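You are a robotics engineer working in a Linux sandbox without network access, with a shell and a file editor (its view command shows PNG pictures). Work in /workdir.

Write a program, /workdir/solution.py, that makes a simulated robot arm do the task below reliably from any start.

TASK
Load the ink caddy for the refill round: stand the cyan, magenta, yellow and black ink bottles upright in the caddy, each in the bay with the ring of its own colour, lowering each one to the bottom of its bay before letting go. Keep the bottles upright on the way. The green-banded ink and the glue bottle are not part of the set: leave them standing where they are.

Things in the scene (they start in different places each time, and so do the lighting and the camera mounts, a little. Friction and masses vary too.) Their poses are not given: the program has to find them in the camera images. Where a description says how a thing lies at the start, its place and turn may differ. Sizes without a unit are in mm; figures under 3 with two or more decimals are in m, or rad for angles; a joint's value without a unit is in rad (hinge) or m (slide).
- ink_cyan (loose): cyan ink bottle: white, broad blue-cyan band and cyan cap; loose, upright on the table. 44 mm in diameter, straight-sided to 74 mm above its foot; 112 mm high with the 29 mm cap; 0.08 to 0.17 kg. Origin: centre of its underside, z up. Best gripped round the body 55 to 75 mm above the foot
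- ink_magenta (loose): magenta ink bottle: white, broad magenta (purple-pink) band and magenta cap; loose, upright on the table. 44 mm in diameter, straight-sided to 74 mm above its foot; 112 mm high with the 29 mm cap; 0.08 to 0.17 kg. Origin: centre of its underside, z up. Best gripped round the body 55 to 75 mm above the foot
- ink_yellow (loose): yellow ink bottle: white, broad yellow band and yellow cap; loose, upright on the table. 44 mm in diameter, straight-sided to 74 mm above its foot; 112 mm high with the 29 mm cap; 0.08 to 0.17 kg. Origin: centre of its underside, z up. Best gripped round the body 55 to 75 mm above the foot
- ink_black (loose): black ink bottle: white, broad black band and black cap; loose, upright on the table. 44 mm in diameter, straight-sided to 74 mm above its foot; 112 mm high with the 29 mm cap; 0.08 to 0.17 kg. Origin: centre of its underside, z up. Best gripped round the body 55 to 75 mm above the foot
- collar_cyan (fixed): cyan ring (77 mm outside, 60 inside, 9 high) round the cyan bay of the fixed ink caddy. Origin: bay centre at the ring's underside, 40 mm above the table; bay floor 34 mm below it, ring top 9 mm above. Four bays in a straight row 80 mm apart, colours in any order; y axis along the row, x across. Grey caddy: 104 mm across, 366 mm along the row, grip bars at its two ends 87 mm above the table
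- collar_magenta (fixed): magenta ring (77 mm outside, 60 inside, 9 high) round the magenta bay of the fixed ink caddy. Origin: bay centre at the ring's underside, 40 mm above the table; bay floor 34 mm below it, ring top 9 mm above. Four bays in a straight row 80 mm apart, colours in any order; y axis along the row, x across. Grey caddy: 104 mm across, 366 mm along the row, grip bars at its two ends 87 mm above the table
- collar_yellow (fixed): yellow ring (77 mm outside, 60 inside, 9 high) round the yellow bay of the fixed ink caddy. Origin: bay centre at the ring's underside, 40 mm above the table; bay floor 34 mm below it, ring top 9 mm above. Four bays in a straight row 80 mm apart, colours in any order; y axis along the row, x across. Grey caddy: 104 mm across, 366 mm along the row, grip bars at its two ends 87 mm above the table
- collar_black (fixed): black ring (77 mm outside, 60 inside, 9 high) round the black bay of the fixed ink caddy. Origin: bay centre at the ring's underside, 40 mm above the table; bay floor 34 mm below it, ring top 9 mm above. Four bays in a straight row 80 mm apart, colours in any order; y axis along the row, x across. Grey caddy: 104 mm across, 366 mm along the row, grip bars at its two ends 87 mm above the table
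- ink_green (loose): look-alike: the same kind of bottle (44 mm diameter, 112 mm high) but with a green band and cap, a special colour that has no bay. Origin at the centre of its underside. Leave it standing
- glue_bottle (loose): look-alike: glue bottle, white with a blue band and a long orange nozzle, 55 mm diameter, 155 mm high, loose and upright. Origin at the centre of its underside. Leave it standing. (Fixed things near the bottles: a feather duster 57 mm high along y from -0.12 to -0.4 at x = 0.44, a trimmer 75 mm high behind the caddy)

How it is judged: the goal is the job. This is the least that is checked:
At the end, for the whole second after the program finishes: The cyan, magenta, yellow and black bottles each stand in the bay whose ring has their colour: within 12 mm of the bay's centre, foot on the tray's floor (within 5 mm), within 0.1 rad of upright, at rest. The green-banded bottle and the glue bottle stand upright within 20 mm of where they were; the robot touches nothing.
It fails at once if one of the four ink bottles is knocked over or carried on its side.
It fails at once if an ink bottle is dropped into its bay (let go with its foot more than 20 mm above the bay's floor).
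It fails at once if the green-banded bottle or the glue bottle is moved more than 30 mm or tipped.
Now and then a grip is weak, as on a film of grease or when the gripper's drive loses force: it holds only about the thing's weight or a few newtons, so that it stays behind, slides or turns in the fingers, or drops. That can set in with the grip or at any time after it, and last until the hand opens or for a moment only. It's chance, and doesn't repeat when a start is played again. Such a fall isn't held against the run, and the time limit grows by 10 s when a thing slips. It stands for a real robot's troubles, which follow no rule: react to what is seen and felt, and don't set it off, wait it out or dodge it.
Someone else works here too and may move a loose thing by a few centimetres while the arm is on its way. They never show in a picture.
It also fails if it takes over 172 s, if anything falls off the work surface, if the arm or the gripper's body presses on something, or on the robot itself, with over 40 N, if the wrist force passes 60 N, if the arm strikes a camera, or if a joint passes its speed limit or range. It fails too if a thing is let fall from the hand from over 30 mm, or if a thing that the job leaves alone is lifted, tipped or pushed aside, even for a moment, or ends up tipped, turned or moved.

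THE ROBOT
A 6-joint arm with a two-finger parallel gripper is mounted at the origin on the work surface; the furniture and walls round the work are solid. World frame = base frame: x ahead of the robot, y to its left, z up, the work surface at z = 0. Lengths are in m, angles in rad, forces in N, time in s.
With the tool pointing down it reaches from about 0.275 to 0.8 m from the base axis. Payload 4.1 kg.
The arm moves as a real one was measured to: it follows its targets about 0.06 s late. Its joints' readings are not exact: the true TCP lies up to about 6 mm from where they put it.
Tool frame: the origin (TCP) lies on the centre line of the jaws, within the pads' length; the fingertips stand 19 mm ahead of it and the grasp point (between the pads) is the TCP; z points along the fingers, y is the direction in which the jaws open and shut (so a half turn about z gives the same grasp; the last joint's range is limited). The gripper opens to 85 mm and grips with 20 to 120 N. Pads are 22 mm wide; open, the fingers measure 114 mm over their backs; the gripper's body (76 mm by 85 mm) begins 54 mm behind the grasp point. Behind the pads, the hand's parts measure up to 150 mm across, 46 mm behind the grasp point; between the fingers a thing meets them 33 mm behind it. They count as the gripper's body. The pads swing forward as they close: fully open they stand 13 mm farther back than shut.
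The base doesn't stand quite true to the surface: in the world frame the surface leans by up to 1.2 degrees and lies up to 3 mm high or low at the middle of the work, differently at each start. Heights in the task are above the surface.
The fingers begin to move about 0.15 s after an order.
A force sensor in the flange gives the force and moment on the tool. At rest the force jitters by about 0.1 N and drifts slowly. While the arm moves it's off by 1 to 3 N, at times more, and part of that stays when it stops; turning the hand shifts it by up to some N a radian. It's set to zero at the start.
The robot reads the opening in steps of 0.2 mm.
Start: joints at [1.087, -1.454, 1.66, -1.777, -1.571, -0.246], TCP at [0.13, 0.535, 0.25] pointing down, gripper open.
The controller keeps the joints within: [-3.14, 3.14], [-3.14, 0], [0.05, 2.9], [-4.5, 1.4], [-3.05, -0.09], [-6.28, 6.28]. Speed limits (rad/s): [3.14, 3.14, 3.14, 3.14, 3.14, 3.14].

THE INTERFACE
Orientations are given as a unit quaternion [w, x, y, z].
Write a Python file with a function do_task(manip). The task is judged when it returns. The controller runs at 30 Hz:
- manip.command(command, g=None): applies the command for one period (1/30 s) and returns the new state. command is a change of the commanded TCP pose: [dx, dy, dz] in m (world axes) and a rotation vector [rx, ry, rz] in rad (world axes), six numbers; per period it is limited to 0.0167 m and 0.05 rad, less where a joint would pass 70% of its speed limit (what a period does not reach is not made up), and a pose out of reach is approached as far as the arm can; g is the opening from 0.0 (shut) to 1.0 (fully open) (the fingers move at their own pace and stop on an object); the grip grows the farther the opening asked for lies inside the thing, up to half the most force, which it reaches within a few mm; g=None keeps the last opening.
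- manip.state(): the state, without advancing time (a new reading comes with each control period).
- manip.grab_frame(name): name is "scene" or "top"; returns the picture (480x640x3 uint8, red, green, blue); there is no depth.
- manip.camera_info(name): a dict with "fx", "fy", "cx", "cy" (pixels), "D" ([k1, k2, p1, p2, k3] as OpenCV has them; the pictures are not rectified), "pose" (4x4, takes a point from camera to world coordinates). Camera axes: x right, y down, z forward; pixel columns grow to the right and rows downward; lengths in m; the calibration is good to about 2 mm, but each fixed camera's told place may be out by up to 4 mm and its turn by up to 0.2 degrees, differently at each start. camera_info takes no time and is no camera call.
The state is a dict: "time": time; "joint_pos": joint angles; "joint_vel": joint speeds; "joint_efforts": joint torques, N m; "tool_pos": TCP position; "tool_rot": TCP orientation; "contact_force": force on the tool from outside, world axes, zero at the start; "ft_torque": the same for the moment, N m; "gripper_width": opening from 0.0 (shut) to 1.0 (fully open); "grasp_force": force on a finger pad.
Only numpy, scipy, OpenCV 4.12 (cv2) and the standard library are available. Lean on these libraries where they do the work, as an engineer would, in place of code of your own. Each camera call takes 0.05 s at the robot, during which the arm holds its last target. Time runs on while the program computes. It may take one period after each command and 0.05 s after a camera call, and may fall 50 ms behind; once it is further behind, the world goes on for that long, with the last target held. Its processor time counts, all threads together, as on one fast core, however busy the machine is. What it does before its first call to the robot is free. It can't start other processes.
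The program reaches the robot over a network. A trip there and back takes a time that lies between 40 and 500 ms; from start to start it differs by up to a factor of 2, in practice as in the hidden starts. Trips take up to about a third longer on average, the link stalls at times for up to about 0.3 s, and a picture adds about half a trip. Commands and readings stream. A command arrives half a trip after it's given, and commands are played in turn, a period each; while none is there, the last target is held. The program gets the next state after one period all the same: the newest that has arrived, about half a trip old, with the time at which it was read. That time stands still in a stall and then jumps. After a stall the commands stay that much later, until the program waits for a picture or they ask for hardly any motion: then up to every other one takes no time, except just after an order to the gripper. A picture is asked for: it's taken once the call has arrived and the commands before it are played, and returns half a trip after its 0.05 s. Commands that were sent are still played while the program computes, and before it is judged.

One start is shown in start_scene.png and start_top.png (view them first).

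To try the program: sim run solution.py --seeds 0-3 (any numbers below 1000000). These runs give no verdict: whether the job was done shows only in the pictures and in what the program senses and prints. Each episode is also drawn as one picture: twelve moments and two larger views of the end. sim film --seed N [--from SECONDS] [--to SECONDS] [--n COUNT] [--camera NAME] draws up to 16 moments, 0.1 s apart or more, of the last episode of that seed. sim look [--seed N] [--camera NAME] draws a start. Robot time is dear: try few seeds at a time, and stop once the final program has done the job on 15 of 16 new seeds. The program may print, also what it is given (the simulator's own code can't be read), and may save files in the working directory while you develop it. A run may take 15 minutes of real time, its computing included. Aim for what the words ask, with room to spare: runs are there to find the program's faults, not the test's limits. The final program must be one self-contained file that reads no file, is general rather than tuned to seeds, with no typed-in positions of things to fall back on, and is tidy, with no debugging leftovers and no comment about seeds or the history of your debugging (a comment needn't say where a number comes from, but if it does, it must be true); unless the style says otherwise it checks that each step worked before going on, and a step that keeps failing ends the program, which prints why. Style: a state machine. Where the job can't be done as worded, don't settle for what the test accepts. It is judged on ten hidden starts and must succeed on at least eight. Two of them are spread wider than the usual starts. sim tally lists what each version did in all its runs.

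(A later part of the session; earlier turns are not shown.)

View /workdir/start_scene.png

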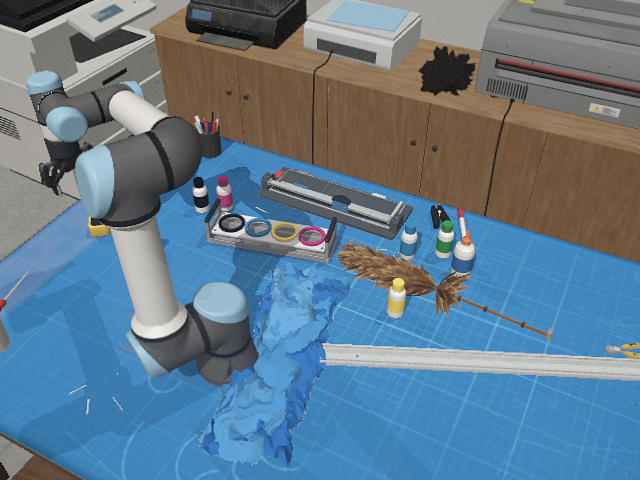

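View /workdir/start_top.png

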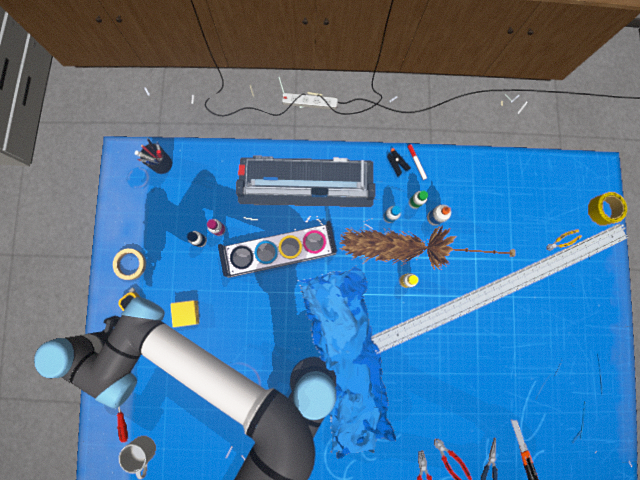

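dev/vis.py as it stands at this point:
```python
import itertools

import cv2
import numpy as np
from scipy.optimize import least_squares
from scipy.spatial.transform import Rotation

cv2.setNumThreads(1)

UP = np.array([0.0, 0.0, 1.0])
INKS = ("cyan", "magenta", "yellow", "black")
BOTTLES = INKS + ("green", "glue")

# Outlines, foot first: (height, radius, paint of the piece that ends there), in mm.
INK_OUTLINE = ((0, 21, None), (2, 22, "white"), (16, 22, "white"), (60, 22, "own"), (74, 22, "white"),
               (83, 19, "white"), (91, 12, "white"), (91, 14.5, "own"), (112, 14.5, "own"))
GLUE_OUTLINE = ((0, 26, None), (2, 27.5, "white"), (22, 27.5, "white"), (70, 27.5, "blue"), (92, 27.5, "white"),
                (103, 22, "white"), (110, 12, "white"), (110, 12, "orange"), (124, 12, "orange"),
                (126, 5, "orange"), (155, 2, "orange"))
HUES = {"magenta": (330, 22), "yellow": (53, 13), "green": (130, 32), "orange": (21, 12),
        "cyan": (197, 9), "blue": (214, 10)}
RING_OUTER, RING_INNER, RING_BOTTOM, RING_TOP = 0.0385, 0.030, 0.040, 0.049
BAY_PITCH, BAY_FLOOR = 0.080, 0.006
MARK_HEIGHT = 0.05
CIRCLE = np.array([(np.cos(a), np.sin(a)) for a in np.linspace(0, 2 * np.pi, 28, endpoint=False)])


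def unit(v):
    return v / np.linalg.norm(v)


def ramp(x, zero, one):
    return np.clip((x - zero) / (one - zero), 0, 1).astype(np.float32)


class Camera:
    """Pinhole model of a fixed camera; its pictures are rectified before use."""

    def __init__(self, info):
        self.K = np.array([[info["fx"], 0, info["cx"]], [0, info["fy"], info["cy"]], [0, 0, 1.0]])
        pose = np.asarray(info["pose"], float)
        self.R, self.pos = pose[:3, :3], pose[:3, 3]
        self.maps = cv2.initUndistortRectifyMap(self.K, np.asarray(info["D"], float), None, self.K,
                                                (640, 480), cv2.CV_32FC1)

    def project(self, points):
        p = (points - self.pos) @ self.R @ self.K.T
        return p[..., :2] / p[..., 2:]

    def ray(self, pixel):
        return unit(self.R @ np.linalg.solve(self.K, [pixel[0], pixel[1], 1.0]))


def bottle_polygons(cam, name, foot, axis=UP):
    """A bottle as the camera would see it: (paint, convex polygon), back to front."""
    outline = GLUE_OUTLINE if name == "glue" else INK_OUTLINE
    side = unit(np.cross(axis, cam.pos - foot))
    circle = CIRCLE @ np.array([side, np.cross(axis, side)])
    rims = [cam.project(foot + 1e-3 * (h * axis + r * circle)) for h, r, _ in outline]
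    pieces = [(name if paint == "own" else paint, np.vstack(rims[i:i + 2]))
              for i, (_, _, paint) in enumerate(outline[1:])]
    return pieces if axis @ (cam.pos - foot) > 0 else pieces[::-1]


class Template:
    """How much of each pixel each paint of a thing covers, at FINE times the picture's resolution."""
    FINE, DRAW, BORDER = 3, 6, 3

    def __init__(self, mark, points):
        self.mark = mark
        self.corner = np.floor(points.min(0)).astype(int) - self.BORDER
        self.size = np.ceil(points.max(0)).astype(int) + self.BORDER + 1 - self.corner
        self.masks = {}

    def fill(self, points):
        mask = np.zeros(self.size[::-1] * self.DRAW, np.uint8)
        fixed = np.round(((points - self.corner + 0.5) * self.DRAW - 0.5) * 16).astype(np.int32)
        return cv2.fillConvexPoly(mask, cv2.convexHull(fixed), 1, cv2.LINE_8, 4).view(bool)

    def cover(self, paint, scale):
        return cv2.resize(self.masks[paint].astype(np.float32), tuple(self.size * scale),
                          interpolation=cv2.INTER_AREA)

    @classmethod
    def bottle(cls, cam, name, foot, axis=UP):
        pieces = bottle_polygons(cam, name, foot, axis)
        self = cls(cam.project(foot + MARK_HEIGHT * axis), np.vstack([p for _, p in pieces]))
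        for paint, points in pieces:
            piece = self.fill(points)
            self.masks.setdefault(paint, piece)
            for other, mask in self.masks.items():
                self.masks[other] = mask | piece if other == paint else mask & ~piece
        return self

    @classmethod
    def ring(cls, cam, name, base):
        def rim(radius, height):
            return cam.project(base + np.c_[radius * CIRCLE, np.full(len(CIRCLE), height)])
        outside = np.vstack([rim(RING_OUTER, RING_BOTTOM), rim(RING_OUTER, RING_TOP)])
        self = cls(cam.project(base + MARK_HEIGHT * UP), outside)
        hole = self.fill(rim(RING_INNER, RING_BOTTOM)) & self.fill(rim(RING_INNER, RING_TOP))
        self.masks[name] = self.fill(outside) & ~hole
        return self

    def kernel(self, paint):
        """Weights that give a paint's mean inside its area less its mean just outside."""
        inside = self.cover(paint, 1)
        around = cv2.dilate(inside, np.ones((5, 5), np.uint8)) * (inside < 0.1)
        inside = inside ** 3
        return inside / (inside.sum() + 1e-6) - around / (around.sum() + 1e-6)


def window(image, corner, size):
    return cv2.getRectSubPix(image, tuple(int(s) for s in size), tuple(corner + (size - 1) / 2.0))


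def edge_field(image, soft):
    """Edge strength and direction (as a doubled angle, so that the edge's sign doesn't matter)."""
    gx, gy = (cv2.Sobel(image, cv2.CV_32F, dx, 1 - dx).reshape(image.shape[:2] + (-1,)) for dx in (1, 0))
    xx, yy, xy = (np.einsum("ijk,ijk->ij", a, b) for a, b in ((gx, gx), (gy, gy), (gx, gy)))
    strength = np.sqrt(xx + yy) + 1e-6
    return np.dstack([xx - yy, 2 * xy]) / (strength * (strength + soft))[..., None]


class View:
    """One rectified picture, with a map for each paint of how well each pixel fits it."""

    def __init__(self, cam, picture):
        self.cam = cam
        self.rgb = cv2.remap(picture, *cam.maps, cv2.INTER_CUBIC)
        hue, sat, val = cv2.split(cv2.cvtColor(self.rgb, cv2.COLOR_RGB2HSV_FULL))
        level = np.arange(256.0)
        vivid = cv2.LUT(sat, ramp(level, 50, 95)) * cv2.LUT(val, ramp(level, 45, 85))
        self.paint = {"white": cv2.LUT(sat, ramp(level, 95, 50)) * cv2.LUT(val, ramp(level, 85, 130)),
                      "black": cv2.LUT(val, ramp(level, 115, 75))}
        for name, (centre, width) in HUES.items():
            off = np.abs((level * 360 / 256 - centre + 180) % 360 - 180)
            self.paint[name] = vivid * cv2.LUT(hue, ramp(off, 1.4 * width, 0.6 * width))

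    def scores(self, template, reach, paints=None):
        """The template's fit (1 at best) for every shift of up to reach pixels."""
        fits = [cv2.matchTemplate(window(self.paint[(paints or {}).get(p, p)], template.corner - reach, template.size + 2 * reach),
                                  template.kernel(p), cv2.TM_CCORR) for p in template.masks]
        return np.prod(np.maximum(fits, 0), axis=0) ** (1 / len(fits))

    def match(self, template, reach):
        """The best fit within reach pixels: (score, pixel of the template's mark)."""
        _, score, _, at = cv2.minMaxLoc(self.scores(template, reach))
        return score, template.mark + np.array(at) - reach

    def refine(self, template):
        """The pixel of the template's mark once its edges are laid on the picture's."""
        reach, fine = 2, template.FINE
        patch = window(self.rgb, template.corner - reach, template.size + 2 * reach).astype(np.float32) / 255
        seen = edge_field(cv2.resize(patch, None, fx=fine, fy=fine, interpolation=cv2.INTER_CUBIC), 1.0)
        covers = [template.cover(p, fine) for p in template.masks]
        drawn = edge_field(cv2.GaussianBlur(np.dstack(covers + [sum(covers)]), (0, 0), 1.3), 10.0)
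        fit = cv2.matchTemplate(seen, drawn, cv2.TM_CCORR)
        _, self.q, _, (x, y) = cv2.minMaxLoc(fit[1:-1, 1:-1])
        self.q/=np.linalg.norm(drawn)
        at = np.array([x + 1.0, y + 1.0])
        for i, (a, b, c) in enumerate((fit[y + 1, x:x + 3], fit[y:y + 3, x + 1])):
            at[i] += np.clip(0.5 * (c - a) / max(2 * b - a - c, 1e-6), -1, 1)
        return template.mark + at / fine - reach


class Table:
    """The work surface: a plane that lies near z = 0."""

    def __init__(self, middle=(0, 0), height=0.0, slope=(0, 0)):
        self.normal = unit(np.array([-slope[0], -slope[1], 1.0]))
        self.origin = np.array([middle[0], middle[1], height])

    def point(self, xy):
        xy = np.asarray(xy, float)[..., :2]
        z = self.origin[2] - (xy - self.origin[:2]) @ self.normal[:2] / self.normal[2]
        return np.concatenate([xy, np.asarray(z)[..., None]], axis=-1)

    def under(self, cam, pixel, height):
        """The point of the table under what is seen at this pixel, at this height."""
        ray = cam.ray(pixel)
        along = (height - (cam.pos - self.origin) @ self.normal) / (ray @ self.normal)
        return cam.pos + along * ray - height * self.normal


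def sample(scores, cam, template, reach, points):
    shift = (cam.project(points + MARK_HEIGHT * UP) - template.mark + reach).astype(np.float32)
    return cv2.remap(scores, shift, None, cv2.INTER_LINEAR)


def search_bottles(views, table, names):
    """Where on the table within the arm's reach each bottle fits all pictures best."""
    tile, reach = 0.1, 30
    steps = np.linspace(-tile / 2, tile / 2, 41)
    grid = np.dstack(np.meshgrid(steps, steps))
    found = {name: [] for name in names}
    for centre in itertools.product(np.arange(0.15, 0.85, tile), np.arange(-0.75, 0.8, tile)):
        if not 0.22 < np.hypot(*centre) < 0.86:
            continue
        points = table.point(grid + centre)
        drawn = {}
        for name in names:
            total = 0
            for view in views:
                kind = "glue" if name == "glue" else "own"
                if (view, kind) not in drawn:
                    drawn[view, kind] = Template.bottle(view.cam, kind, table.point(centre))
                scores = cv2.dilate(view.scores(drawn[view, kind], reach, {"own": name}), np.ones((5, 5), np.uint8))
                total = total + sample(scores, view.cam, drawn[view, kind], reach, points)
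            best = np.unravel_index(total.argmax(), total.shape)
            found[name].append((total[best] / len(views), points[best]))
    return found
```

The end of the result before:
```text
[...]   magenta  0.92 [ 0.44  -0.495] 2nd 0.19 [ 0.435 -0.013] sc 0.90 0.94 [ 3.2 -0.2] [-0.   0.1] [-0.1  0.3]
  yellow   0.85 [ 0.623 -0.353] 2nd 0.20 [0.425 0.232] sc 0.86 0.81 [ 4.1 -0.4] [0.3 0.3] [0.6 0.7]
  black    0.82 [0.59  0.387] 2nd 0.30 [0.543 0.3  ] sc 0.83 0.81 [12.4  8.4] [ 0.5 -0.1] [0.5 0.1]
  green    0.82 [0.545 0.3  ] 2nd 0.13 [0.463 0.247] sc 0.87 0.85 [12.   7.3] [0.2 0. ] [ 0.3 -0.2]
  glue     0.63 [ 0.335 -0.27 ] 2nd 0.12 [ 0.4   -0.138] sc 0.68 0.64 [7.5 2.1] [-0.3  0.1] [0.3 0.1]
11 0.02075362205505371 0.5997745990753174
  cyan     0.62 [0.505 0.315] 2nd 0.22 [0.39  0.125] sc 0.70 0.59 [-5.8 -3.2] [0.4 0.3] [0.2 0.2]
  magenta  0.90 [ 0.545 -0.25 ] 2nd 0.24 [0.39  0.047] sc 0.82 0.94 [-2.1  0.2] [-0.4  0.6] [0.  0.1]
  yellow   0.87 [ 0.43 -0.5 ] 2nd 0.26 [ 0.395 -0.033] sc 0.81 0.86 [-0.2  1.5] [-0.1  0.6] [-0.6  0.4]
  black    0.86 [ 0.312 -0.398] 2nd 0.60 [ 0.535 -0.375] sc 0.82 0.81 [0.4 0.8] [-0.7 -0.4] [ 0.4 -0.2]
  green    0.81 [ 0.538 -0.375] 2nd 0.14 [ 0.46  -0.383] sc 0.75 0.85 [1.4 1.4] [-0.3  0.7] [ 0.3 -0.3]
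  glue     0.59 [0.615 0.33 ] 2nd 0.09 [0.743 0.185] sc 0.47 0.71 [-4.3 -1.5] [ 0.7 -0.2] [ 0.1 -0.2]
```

```bash
cd /workdir; cat > dev/t2.py <<'E'
import sys,pickle,time; sys.path.insert(0,'dev')
import vis
from vis import *
np.set_printoptions(precision=3,suppress=True,linewidth=200)
det=pickle.load(open('data/det.pkl','rb'))
V={}
for s in range(12):
    d=pickle.load(open(f'data/seed{s}.pkl','rb'))
    V[s]=[View(Camera(d[c+'_info']),d[c]) for c in('top','scene')]
def ink(p):
    vis.INK_OUTLINE=((0,p[0],None),(3,22,'white'),(p[1],22,'white'),(p[2],22,'own'),(74,22,'white'),(p[3],19,'white'),(p[4],12,'white'),(p[5],12,'white'),(p[5],14.5,'own'),(112,14.5,'own'))
def glue(p):
    vis.GLUE_OUTLINE=((0,26,None),(3,27.5,'white'),(p[0],27.5,'white'),(p[1],27.5,'blue'),(p[2],27.5,'white'),(p[3],22,'white'),(p[4],p[5],'white'),(p[6],p[5],'orange'),(p[7],p[8],'orange'),(155,2,'orange'))
def q(names):
    t=0
    for (s,n),r in det.items():
        if n in names:
            for v,x in zip(V[s],r):
                v.refine(Template.bottle(v.cam,n,x[1])); t+=v.q
    return t
for f,p,names in((ink,[21,16,60,83,89,91],('magenta','black','green','cyan')),(glue,[22,70,92,103,110,12,124,126,5],('glue',))):
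    p=np.array(p,float); f(p); best=q(names)
    for step in (3,2,2,1,1,1):
        for i in range(len(p)):
            for sg in (1,-1):
                while 1:
                    pp=p.copy(); pp[i]+=sg*step; f(pp); v=q(names)
                    if v>best: best,p=v,pp
                    else: break
        print(p,best)
    f(p)
col={};tiles=[]
T=Table()
for (s,n),r in det.items():
    for c,v,x in zip(('top','scene'),V[s],r):
        p=T.under(v.cam,v.refine(Template.bottle(v.cam,n,x[1])),MARK_HEIGHT)
        t=Template.bottle(v.cam,n,p)
        w=window(v.rgb,t.corner,t.size);hsv=cv2.cvtColor(w,cv2.COLOR_RGB2HSV_FULL)*np.array([360/256,1,1])
        for k in t.masks: col.setdefault((k,c),[]).append(hsv[cv2.erode(t.cover(k,1),np.ones((2,2)))>0.9])
        if s in(5,7):
            im=cv2.resize(w,None,fx=6,fy=6,interpolation=cv2.INTER_CUBIC)
            for m in t.masks.values(): cv2.drawContours(im,cv2.findContours(m.astype(np.uint8),cv2.RETR_LIST,1)[0],-1,(255,0,0))
            o=np.zeros((360,220,3),np.uint8);o[:im.shape[0],:im.shape[1]]=im[:360,:220];tiles.append(o)
for k,l in sorted(col.items()): print(k,np.percentile(np.vstack(l),[5,25,50,75,95],axis=0).T.round().tolist())
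cv2.imwrite('pics/z.png',np.vstack([np.hstack(tiles[i:i+8]) for i in range(0,24,8)])[...,::-1])
E
time python3 dev/t2.py
```

View /workdir/pics/z.png

```text
[21. 19. 63. 83. 89. 91.] 1536.5825
[19. 19. 65. 85. 89. 91.] 1539.5336
[17. 21. 65. 85. 89. 91.] 1543.7418
[18. 21. 64. 84. 89. 91.] 1544.4928
[18. 20. 64. 84. 89. 91.] 1545.271
[18. 20. 64. 84. 89. 91.] 1545.271
[ 25.  73.  83. 100. 110.  12. 124. 129.   5.] 429.25998
[ 25.  73.  87. 100. 110.  12. 124. 129.   5.] 430.0062
[ 25.  73.  87. 100. 110.  12. 124. 129.   5.] 430.0062
[ 25.  73.  87. 100. 110.  12. 123. 130.   5.] 430.37543
[ 25.  73.  87. 100. 109.  12. 123. 130.   5.] 430.389
[ 25.  73.  87. 100. 109.  12. 123. 130.   5.] 430.389
('black', 'scene') [[0.0, 180.0, 218.0, 225.0, 300.0], [16.0, 73.0, 109.0, 149.0, 255.0], [3.0, 15.0, 49.0, 61.0, 72.0]]
('black', 'top') [[0.0, 39.0, 214.0, 245.0, 330.0], [4.0, 27.0, 64.0, 134.0, 228.0], [2.0, 19.0, 34.0, 60.0, 94.0]]
('blue', 'scene') [[210.0, 211.0, 212.0, 214.0, 215.0], [130.0, 142.0, 154.0, 164.0, 175.0], [92.0, 105.0, 111.0, 119.0, 135.0]]
('blue', 'top') [[210.0, 211.0, 212.0, 215.0, 219.0], [120.0, 167.0, 197.0, 216.0, 250.0], [55.0, 66.0, 74.0, 86.0, 100.0]]
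('cyan', 'scene') [[198.0, 201.0, 202.0, 205.0, 207.0], [68.0, 162.0, 171.0, 180.0, 193.0], [89.0, 111.0, 120.0, 133.0, 202.0]]
('cyan', 'top') [[195.0, 197.0, 200.0, 202.0, 207.0], [177.0, 221.0, 245.0, 255.0, 255.0], [70.0, 94.0, 217.0, 236.0, 244.0]]
('green', 'scene') [[80.0, 128.0, 132.0, 150.0, 172.0], [32.0, 122.0, 133.0, 144.0, 165.0], [78.0, 88.0, 97.0, 120.0, 183.0]]
('green', 'top') [[118.0, 128.0, 131.0, 134.0, 153.0], [120.0, 179.0, 197.0, 213.0, 246.0], [48.0, 81.0, 157.0, 178.0, 207.0]]
('magenta', 'scene') [[319.0, 326.0, 330.0, 332.0, 335.0], [118.0, 139.0, 158.0, 168.0, 186.0], [103.0, 114.0, 123.0, 138.0, 213.0]]
('magenta', 'top') [[304.0, 326.0, 329.0, 330.0, 336.0], [133.0, 192.0, 206.0, 218.0, 238.0], [72.0, 110.0, 225.0, 243.0, 254.0]]
('orange', 'scene') [[11.0, 18.0, 21.0, 22.0, 24.0], [93.0, 137.0, 154.0, 170.0, 185.0], [123.0, 144.0, 165.0, 209.0, 233.0]]
('orange', 'top') [[11.0, 21.0, 24.0, 25.0, 28.0], [124.0, 204.0, 237.0, 248.0, 255.0], [101.0, 140.0, 180.0, 213.0, 240.0]]
('white', 'scene') [[0.0, 39.0, 60.0, 180.0, 270.0], [1.0, 4.0, 6.0, 10.0, 19.0], [133.0, 153.0, 168.0, 197.0, 243.0]]
('white', 'top') [[0.0, 37.0, 70.0, 225.0, 330.0], [1.0, 4.0, 8.0, 15.0, 30.0], [115.0, 154.0, 201.0, 237.0, 255.0]]
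('yellow', 'scene') [[45.0, 48.0, 48.0, 49.0, 58.0], [105.0, 117.0, 132.0, 156.0, 165.0], [137.0, 154.0, 163.0, 183.0, 254.0]]
('yellow', 'top') [[46.0, 49.0, 58.0, 59.0, 60.0], [168.0, 240.0, 255.0, 255.0, 255.0], [101.0, 169.0, 250.0, 255.0, 255.0]]

real	0m29.657s
user	0m29.236s
sys	0m0.492s
```

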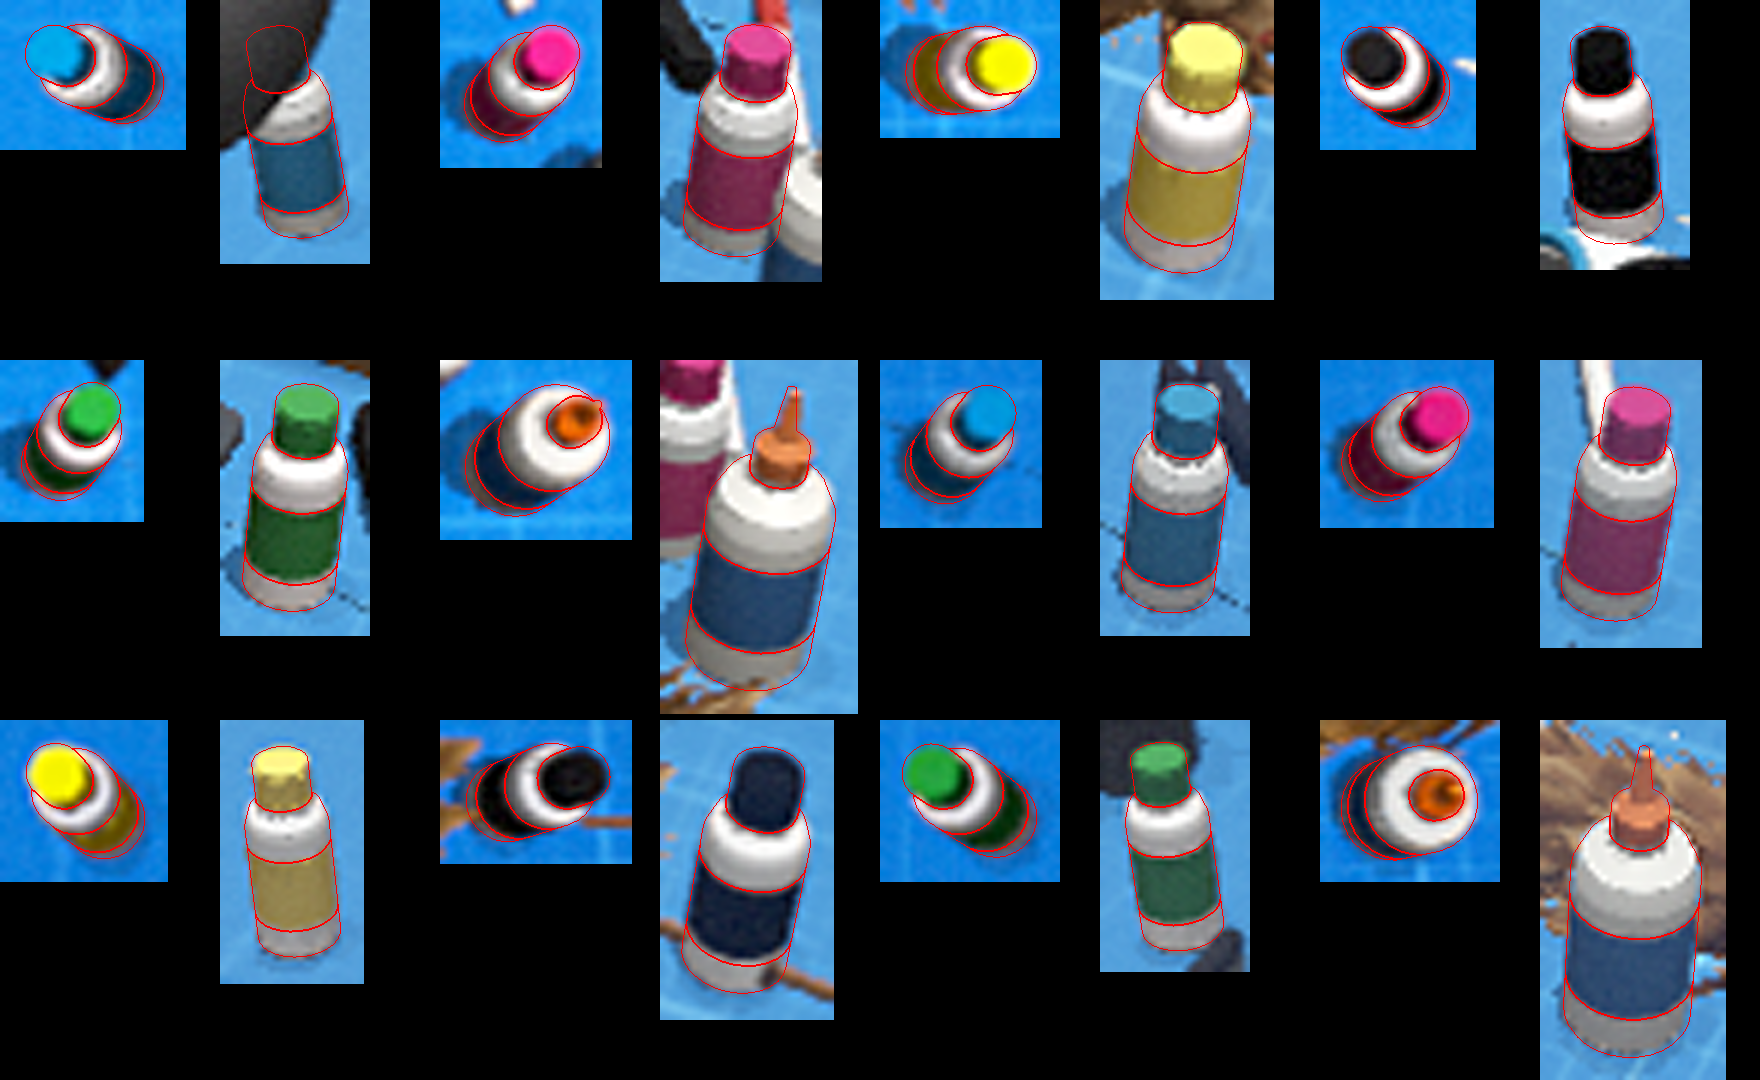

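```bash
cd /workdir; python3 - <<'E'
s=open('dev/vis.py').read()
a=s.index('INK_OUTLINE ='); b=s.index('RING_OUTER,')
s=s[:a]+'''INK_OUTLINE = ((0, 19, None), (3, 22, "white"), (19.5, 22, "white"), (63.5, 22, "own"), (74, 22, "white"),
               (84, 19, "white"), (90, 12, "white"), (91, 14.5, "own"), (112, 14.5, "own"))
GLUE_OUTLINE = ((0, 26, None), (3, 27.5, "white"), (25, 27.5, "white"), (73, 27.5, "blue"), (87, 27.5, "white"),
                (100, 22, "white"), (109, 12, "white"), (123, 12, "orange"), (130, 5, "orange"),
                (155, 2, "orange"))
HUES = {"magenta": (328, 20), "yellow": (53, 14), "green": (135, 35), "orange": (21, 12),
        "cyan": (199, 8), "blue": (214, 8)}
'''+s[b:]
s=s.replace('ramp(level, 45, 85)','ramp(level, 40, 70)').replace('ramp(level, 115, 75)','ramp(level, 105, 70)')
s=s.replace('''0.6 * width))
''','''0.6 * width))
        self.paint["black"] *= 1 - self.paint["green"] - self.paint["magenta"] - self.paint["cyan"]
''')
s=s.replace('''        return np.prod(np.maximum(fits, 0), axis=0) ** (1 / len(fits))''','''        return np.sqrt(np.maximum(fits[0], 0) * np.maximum(np.mean(fits[1:] or fits, axis=0), 0))''')
s+='''

def sight(view, table, draw, name, point, reach):
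    """Look for a thing near a point of the table: (score, pixel of its mark)."""
    score, pixel = view.match(draw(view.cam, name, point), reach)
    return score, view.refine(draw(view.cam, name, table.under(view.cam, pixel, MARK_HEIGHT)))


def search_bays(view, table):
    """The row of four rings that fits the picture best: (score, point under each ring)."""
    reach = 160
    rings = {name: Template.ring(view.cam, name, table.point((0.5, 0.0))) for name in INKS}
    scores = {name: view.scores(ring, reach) for name, ring in rings.items()}
    spread = {name: cv2.dilate(s, np.ones((3, 3), np.uint8)) for name, s in scores.items()}
    best = (0.0, None)
    peaks = {name: table.under(view.cam, rings[name].mark + cv2.minMaxLoc(s)[3] - reach, MARK_HEIGHT)
             for name, s in scores.items()}
    for order in itertools.permutations(INKS):
        for i, j in itertools.combinations(range(4), 2):
            a, b = peaks[order[i]], peaks[order[j]]
            if abs(np.linalg.norm(b - a) - (j - i) * BAY_PITCH) < 0.012:
                row = {n: (a + b) / 2 + (k - (i + j) / 2) * BAY_PITCH * unit(b - a) for k, n in enumerate(order)}
                score = min(sample(spread[n], view.cam, rings[n], reach, row[n][None, None]).item() for n in INKS)
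                best = max(best, (score, row), key=lambda c: c[0])
    return best


def adjust(cams, sightings, points):
    """Fit the table, the cameras' mounting errors and the things' places to all sightings at once."""
    names = list(points)
    middle = np.mean([points[n][:2] for n in names], axis=0)
    told = [(cam.R, cam.pos) for cam in cams]
    spread = np.r_[0.002, 0.012, 0.012, np.tile(np.repeat([0.0016, 0.002], 3), len(cams))]

    def unpack(x):
        errors = x[:len(spread)] * spread
        for cam, (R, pos), (turn, shift) in zip(cams, told, errors[3:].reshape(-1, 2, 3)):
            cam.R, cam.pos = Rotation.from_rotvec(turn).as_matrix() @ R, pos + shift
        table = Table(middle, errors[0], errors[1:3])
        return table, dict(zip(names, table.point(x[len(spread):].reshape(-1, 2))))

    def residuals(x):
        table, places = unpack(x)
        misses = [cam.project(places[n] + MARK_HEIGHT * table.normal) - pixel for n, cam, pixel in sightings]
        return np.r_[np.ravel(misses) / 0.25, x[:len(spread)]]

    start = np.r_[np.zeros(len(spread)), np.ravel([points[n][:2] for n in names])]
    sol=least_squares(residuals, start, loss="soft_l1", f_scale=2.0, x_scale="jac", max_nfev=15)
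    print('res',np.abs(sol.fun[:-15]).max()*.25,np.std(sol.fun[:-15])*.25,sol.x[:15].round(1))
    return unpack(sol.x)
'''
open('dev/vis.py','w').write(s)
E
cat > dev/t3.py <<'E'
import sys,pickle,time; sys.path.insert(0,'dev')
from vis import *
np.set_printoptions(precision=3,suppress=True,linewidth=200)
for s in range(12):
    d=pickle.load(open(f'data/seed{s}.pkl','rb'))
    views=[View(Camera(d[c+'_info']),d[c]) for c in('top','scene')]
    T=Table()
    f=search_bottles(views,T,BOTTLES); pts={};o=''
    for n,l in f.items():
        l.sort(key=lambda a:-a[0]); b=l[0]; sec=[a for a in l if np.linalg.norm(a[1]-b[1])>0.03][0]
        pts[Template.bottle,n]=b[1]; o+=' %s %.2f/%.2f'%(n,b[0],sec[0])
    t=time.time()
    sc,row=search_bays(views[0],T)
    for n in INKS: pts[Template.ring,n]=row[n]
    S=[];scs=[]
    for k,p in pts.items():
        for v in views:
            q,px=sight(v,T,*k,p,7); scs.append(q)
            if q>0.4:S.append((k,v.cam,px))
    print(s,o,'row %.2f'%sc,'\n',np.round(scs,2))
    T,P=adjust([v.cam for v in views],S,pts)
    r=np.array([P[Template.ring,n] for n in row])
    b=np.array([P[Template.bottle,n] for n in BOTTLES])
    from scipy.spatial.distance import pdist
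    print(' pitch',np.linalg.norm(np.diff(r,axis=0),axis=1)*1e3,'tilt',np.degrees(np.arccos(T.normal[2])).round(2),'mind',pdist(b).min().round(3),time.time()-t)
E
python3 dev/t3.py
```

```text
0  cyan 0.73/0.26 magenta 0.88/0.23 yellow 0.93/0.21 black 0.86/0.25 green 0.83/0.16 glue 0.80/0.21 row 0.66 
 [0.72 0.72 0.92 0.92 0.91 0.92 0.87 0.93 0.88 0.84 0.8  0.81 0.83 0.81 0.89 0.91 0.94 0.88 0.6  0.74]
res 0.1953252467062896 0.05910533187066799 [-0.  -0.4  1.2  0.2  0.1 -0.2 -0.1  0.1 -0.  -0.3 -0.2  0.   0.1 -0.1  0.1]
 pitch [80.165 80.17  80.773] tilt 0.85 mind 0.081 0.15569448471069336
1  cyan 0.76/0.21 magenta 0.88/0.18 yellow 0.81/0.18 black 0.86/0.27 green 0.66/0.12 glue 0.76/0.19 row 0.83 
 [0.72 0.81 0.85 0.89 0.81 0.82 0.79 0.92 0.83 0.54 0.8  0.76 0.88 0.8  0.93 0.87 0.95 0.92 0.7  0.79]
res 0.15059940622069234 0.06474228536107228 [ 0.2 -1.6 -0.1 -0.4 -0.3  0.1  0.4 -0.3  0.1  0.2  0.4  0.4 -0.4  0.3 -0.3]
 pitch [79.785 80.079 79.868] tilt 1.09 mind 0.08 0.1432950496673584
2  cyan 0.68/0.23 magenta 0.92/0.19 yellow 0.89/0.17 black 0.83/0.25 green 0.90/0.16 glue 0.79/0.22 row 0.69 
 [0.65 0.75 0.89 0.91 0.93 0.96 0.75 0.94 0.86 0.91 0.74 0.87 0.82 0.82 0.92 0.88 0.9  0.96 0.7  0.71]
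res 0.13924079613894946 0.05468316560083555 [ 0.   0.5  1.2  0.6  0.4 -0.1 -0.3  0.6 -0.2 -0.6 -0.5 -0.5  0.3 -0.6  0.2]
 pitch [80.28  80.091 80.419] tilt 0.91 mind 0.092 0.13929200172424316
3  cyan 0.78/0.18 magenta 0.77/0.18 yellow 0.90/0.17 black 0.84/0.27 green 0.82/0.15 glue 0.81/0.20 row 0.59 
 [0.72 0.8  0.74 0.82 0.88 0.94 0.81 0.88 0.82 0.81 0.77 0.82 0.86 0.84 0.89 0.93 0.85 0.94 0.59 0.78]
res 0.16661417377801513 0.07048152697655276 [ 0.1  1.7  0.2  0.4  0.2 -0.4 -0.1  0.3 -0.2 -0.3 -0.1  0.   0.1 -0.3  0.2]
 pitch [79.449 80.19  80.025] tilt 1.2 mind 0.086 0.13214612007141113
4  cyan 0.64/0.23 magenta 0.87/0.23 yellow 0.88/0.23 black 0.70/0.28 green 0.81/0.13 glue 0.74/0.21 row 0.74 
 [0.63 0.66 0.83 0.92 0.83 0.89 0.59 0.83 0.79 0.82 0.76 0.75 0.86 0.74 0.89 0.81 0.92 0.86 0.69 0.75]
res 0.23311074307255808 0.0861477749945918 [-0.  -1.5 -0.4 -0.2 -0.1  1.3 -0.  -0.1  0.7 -0.1  0.4 -1.2  0.   0.1 -0.7]
 pitch [80.176 80.22  79.974] tilt 1.04 mind 0.13 0.13967609405517578
5  cyan 0.56/0.21 magenta 0.79/0.22 yellow 0.84/0.23 black 0.86/0.32 green 0.79/0.14 glue 0.71/0.20 row 0.71 
 [0.6  0.53 0.77 0.79 0.79 0.89 0.8  0.87 0.71 0.91 0.66 0.82 0.84 0.84 0.87 0.89 0.89 0.85 0.68 0.78]
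res 0.2705045203178713 0.08918327097377479 [-0.2 -0.3  1.  -0.2  0.2  0.4 -0.2 -0.1  0.6 -0.1  0.2 -0.4  0.2  0.1 -0.5]
 pitch [79.977 79.898 79.706] tilt 0.74 mind 0.082 0.13936424255371094
6  cyan 0.66/0.20 magenta 0.74/0.22 yellow 0.86/0.22 black 0.84/0.26 green 0.81/0.15 glue 0.73/0.22 row 0.55 
 [0.61 0.69 0.61 0.86 0.78 0.92 0.77 0.9  0.65 0.95 0.61 0.84 0.76 0.74 0.88 0.85 0.9  0.89 0.55 0.71]
res 0.16572722472358237 0.060006804943349125 [ 0.6 -1.1  0.1  0.6 -0.3 -0.3  0.4  0.5 -0.4 -0.7  0.4  0.1 -0.4 -0.5 -0.1]
 pitch [80.235 80.43  80.155] tilt 0.74 mind 0.09 0.13627099990844727
7  cyan 0.64/0.23 magenta 0.83/0.18 yellow 0.85/0.19 black 0.81/0.29 green 0.76/0.15 glue 0.67/0.19 row 0.76 
 [0.63 0.68 0.77 0.89 0.85 0.9  0.75 0.87 0.62 0.92 0.63 0.72 0.78 0.78 0.92 0.87 0.89 0.86 0.73 0.75]
res 0.18506337917588667 0.05551440109008852 [-0.1  0.2  1.6  0.4  0.2 -0.4 -0.1  0.1 -0.4 -0.2 -0.6  0.3  0.1 -0.1  0.5]
 pitch [80.047 80.254 80.159] tilt 1.11 mind 0.1 0.14974403381347656
8  cyan 0.61/0.24 magenta 0.88/0.21 yellow 0.83/0.20 black 0.85/0.25 green 0.66/0.12 glue 0.81/0.24 row 0.68 
 [0.59 0.61 0.87 0.91 0.83 0.85 0.86 0.87 0.76 0.52 0.77 0.83 0.77 0.82 0.92 0.88 0.92 0.86 0.67 0.7 ]
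res 0.1499761592934874 0.05747390618044464 [ 0.5 -0.2 -0.2  0.1 -0.5  0.   0.5  0.1 -0.2 -0.2  0.8  0.2 -0.5 -0.1 -0.3]
 pitch [79.686 80.305 80.07 ] tilt 0.21 mind 0.084 0.13134360313415527
9  cyan 0.70/0.22 magenta 0.79/0.22 yellow 0.89/0.21 black 0.79/0.26 green 0.73/0.15 glue 0.79/0.22 row 0.70 
 [0.64 0.78 0.82 0.76 0.8  0.95 0.77 0.89 0.73 0.77 0.75 0.84 0.83 0.78 0.9  0.88 0.9  0.89 0.67 0.78]
res 0.19239992475499434 0.06480511906626776 [-0.2 -1.1 -0.3  0.2  0.4  0.3 -0.4  0.3  0.5 -0.3 -0.2 -0.9  0.4 -0.3 -0.3]
 pitch [80.039 80.121 80.031] tilt 0.75 mind 0.093 0.14166879653930664
10  cyan 0.77/0.19 magenta 0.89/0.21 yellow 0.88/0.20 black 0.82/0.22 green 0.87/0.11 glue 0.74/0.22 row 0.37 
 [0.75 0.82 0.88 0.92 0.91 0.87 0.79 0.82 0.86 0.9  0.77 0.73 0.83 0.81 0.89 0.84 0.9  0.87 0.34 0.74]
res 0.16007034687117994 0.059940043293613285 [ 0.3 -1.1  0.9  0.  -0.3  0.1  0.2  0.1  0.2 -0.4  0.7  0.  -0.3 -0.1 -0.5]
 pitch [79.895 79.909 80.207] tilt 0.99 mind 0.079 0.16392254829406738
11  cyan 0.62/0.23 magenta 0.87/0.25 yellow 0.91/0.27 black 0.88/0.30 green 0.87/0.14 glue 0.72/0.17 row 0.75 
 [0.68 0.59 0.83 0.93 0.85 0.92 0.84 0.87 0.81 0.9  0.7  0.79 0.75 0.82 0.89 0.89 0.91 0.87 0.78 0.72]
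res 0.18429198626805032 0.08163322110299219 [-0.2  0.1 -0.6 -0.   0.2  0.  -0.2 -0.  -0.   0.2 -0.4 -0.1  0.2  0.   0.2]
 pitch [79.86  79.82  80.037] tilt 0.44 mind 0.111 0.1507112979888916
```

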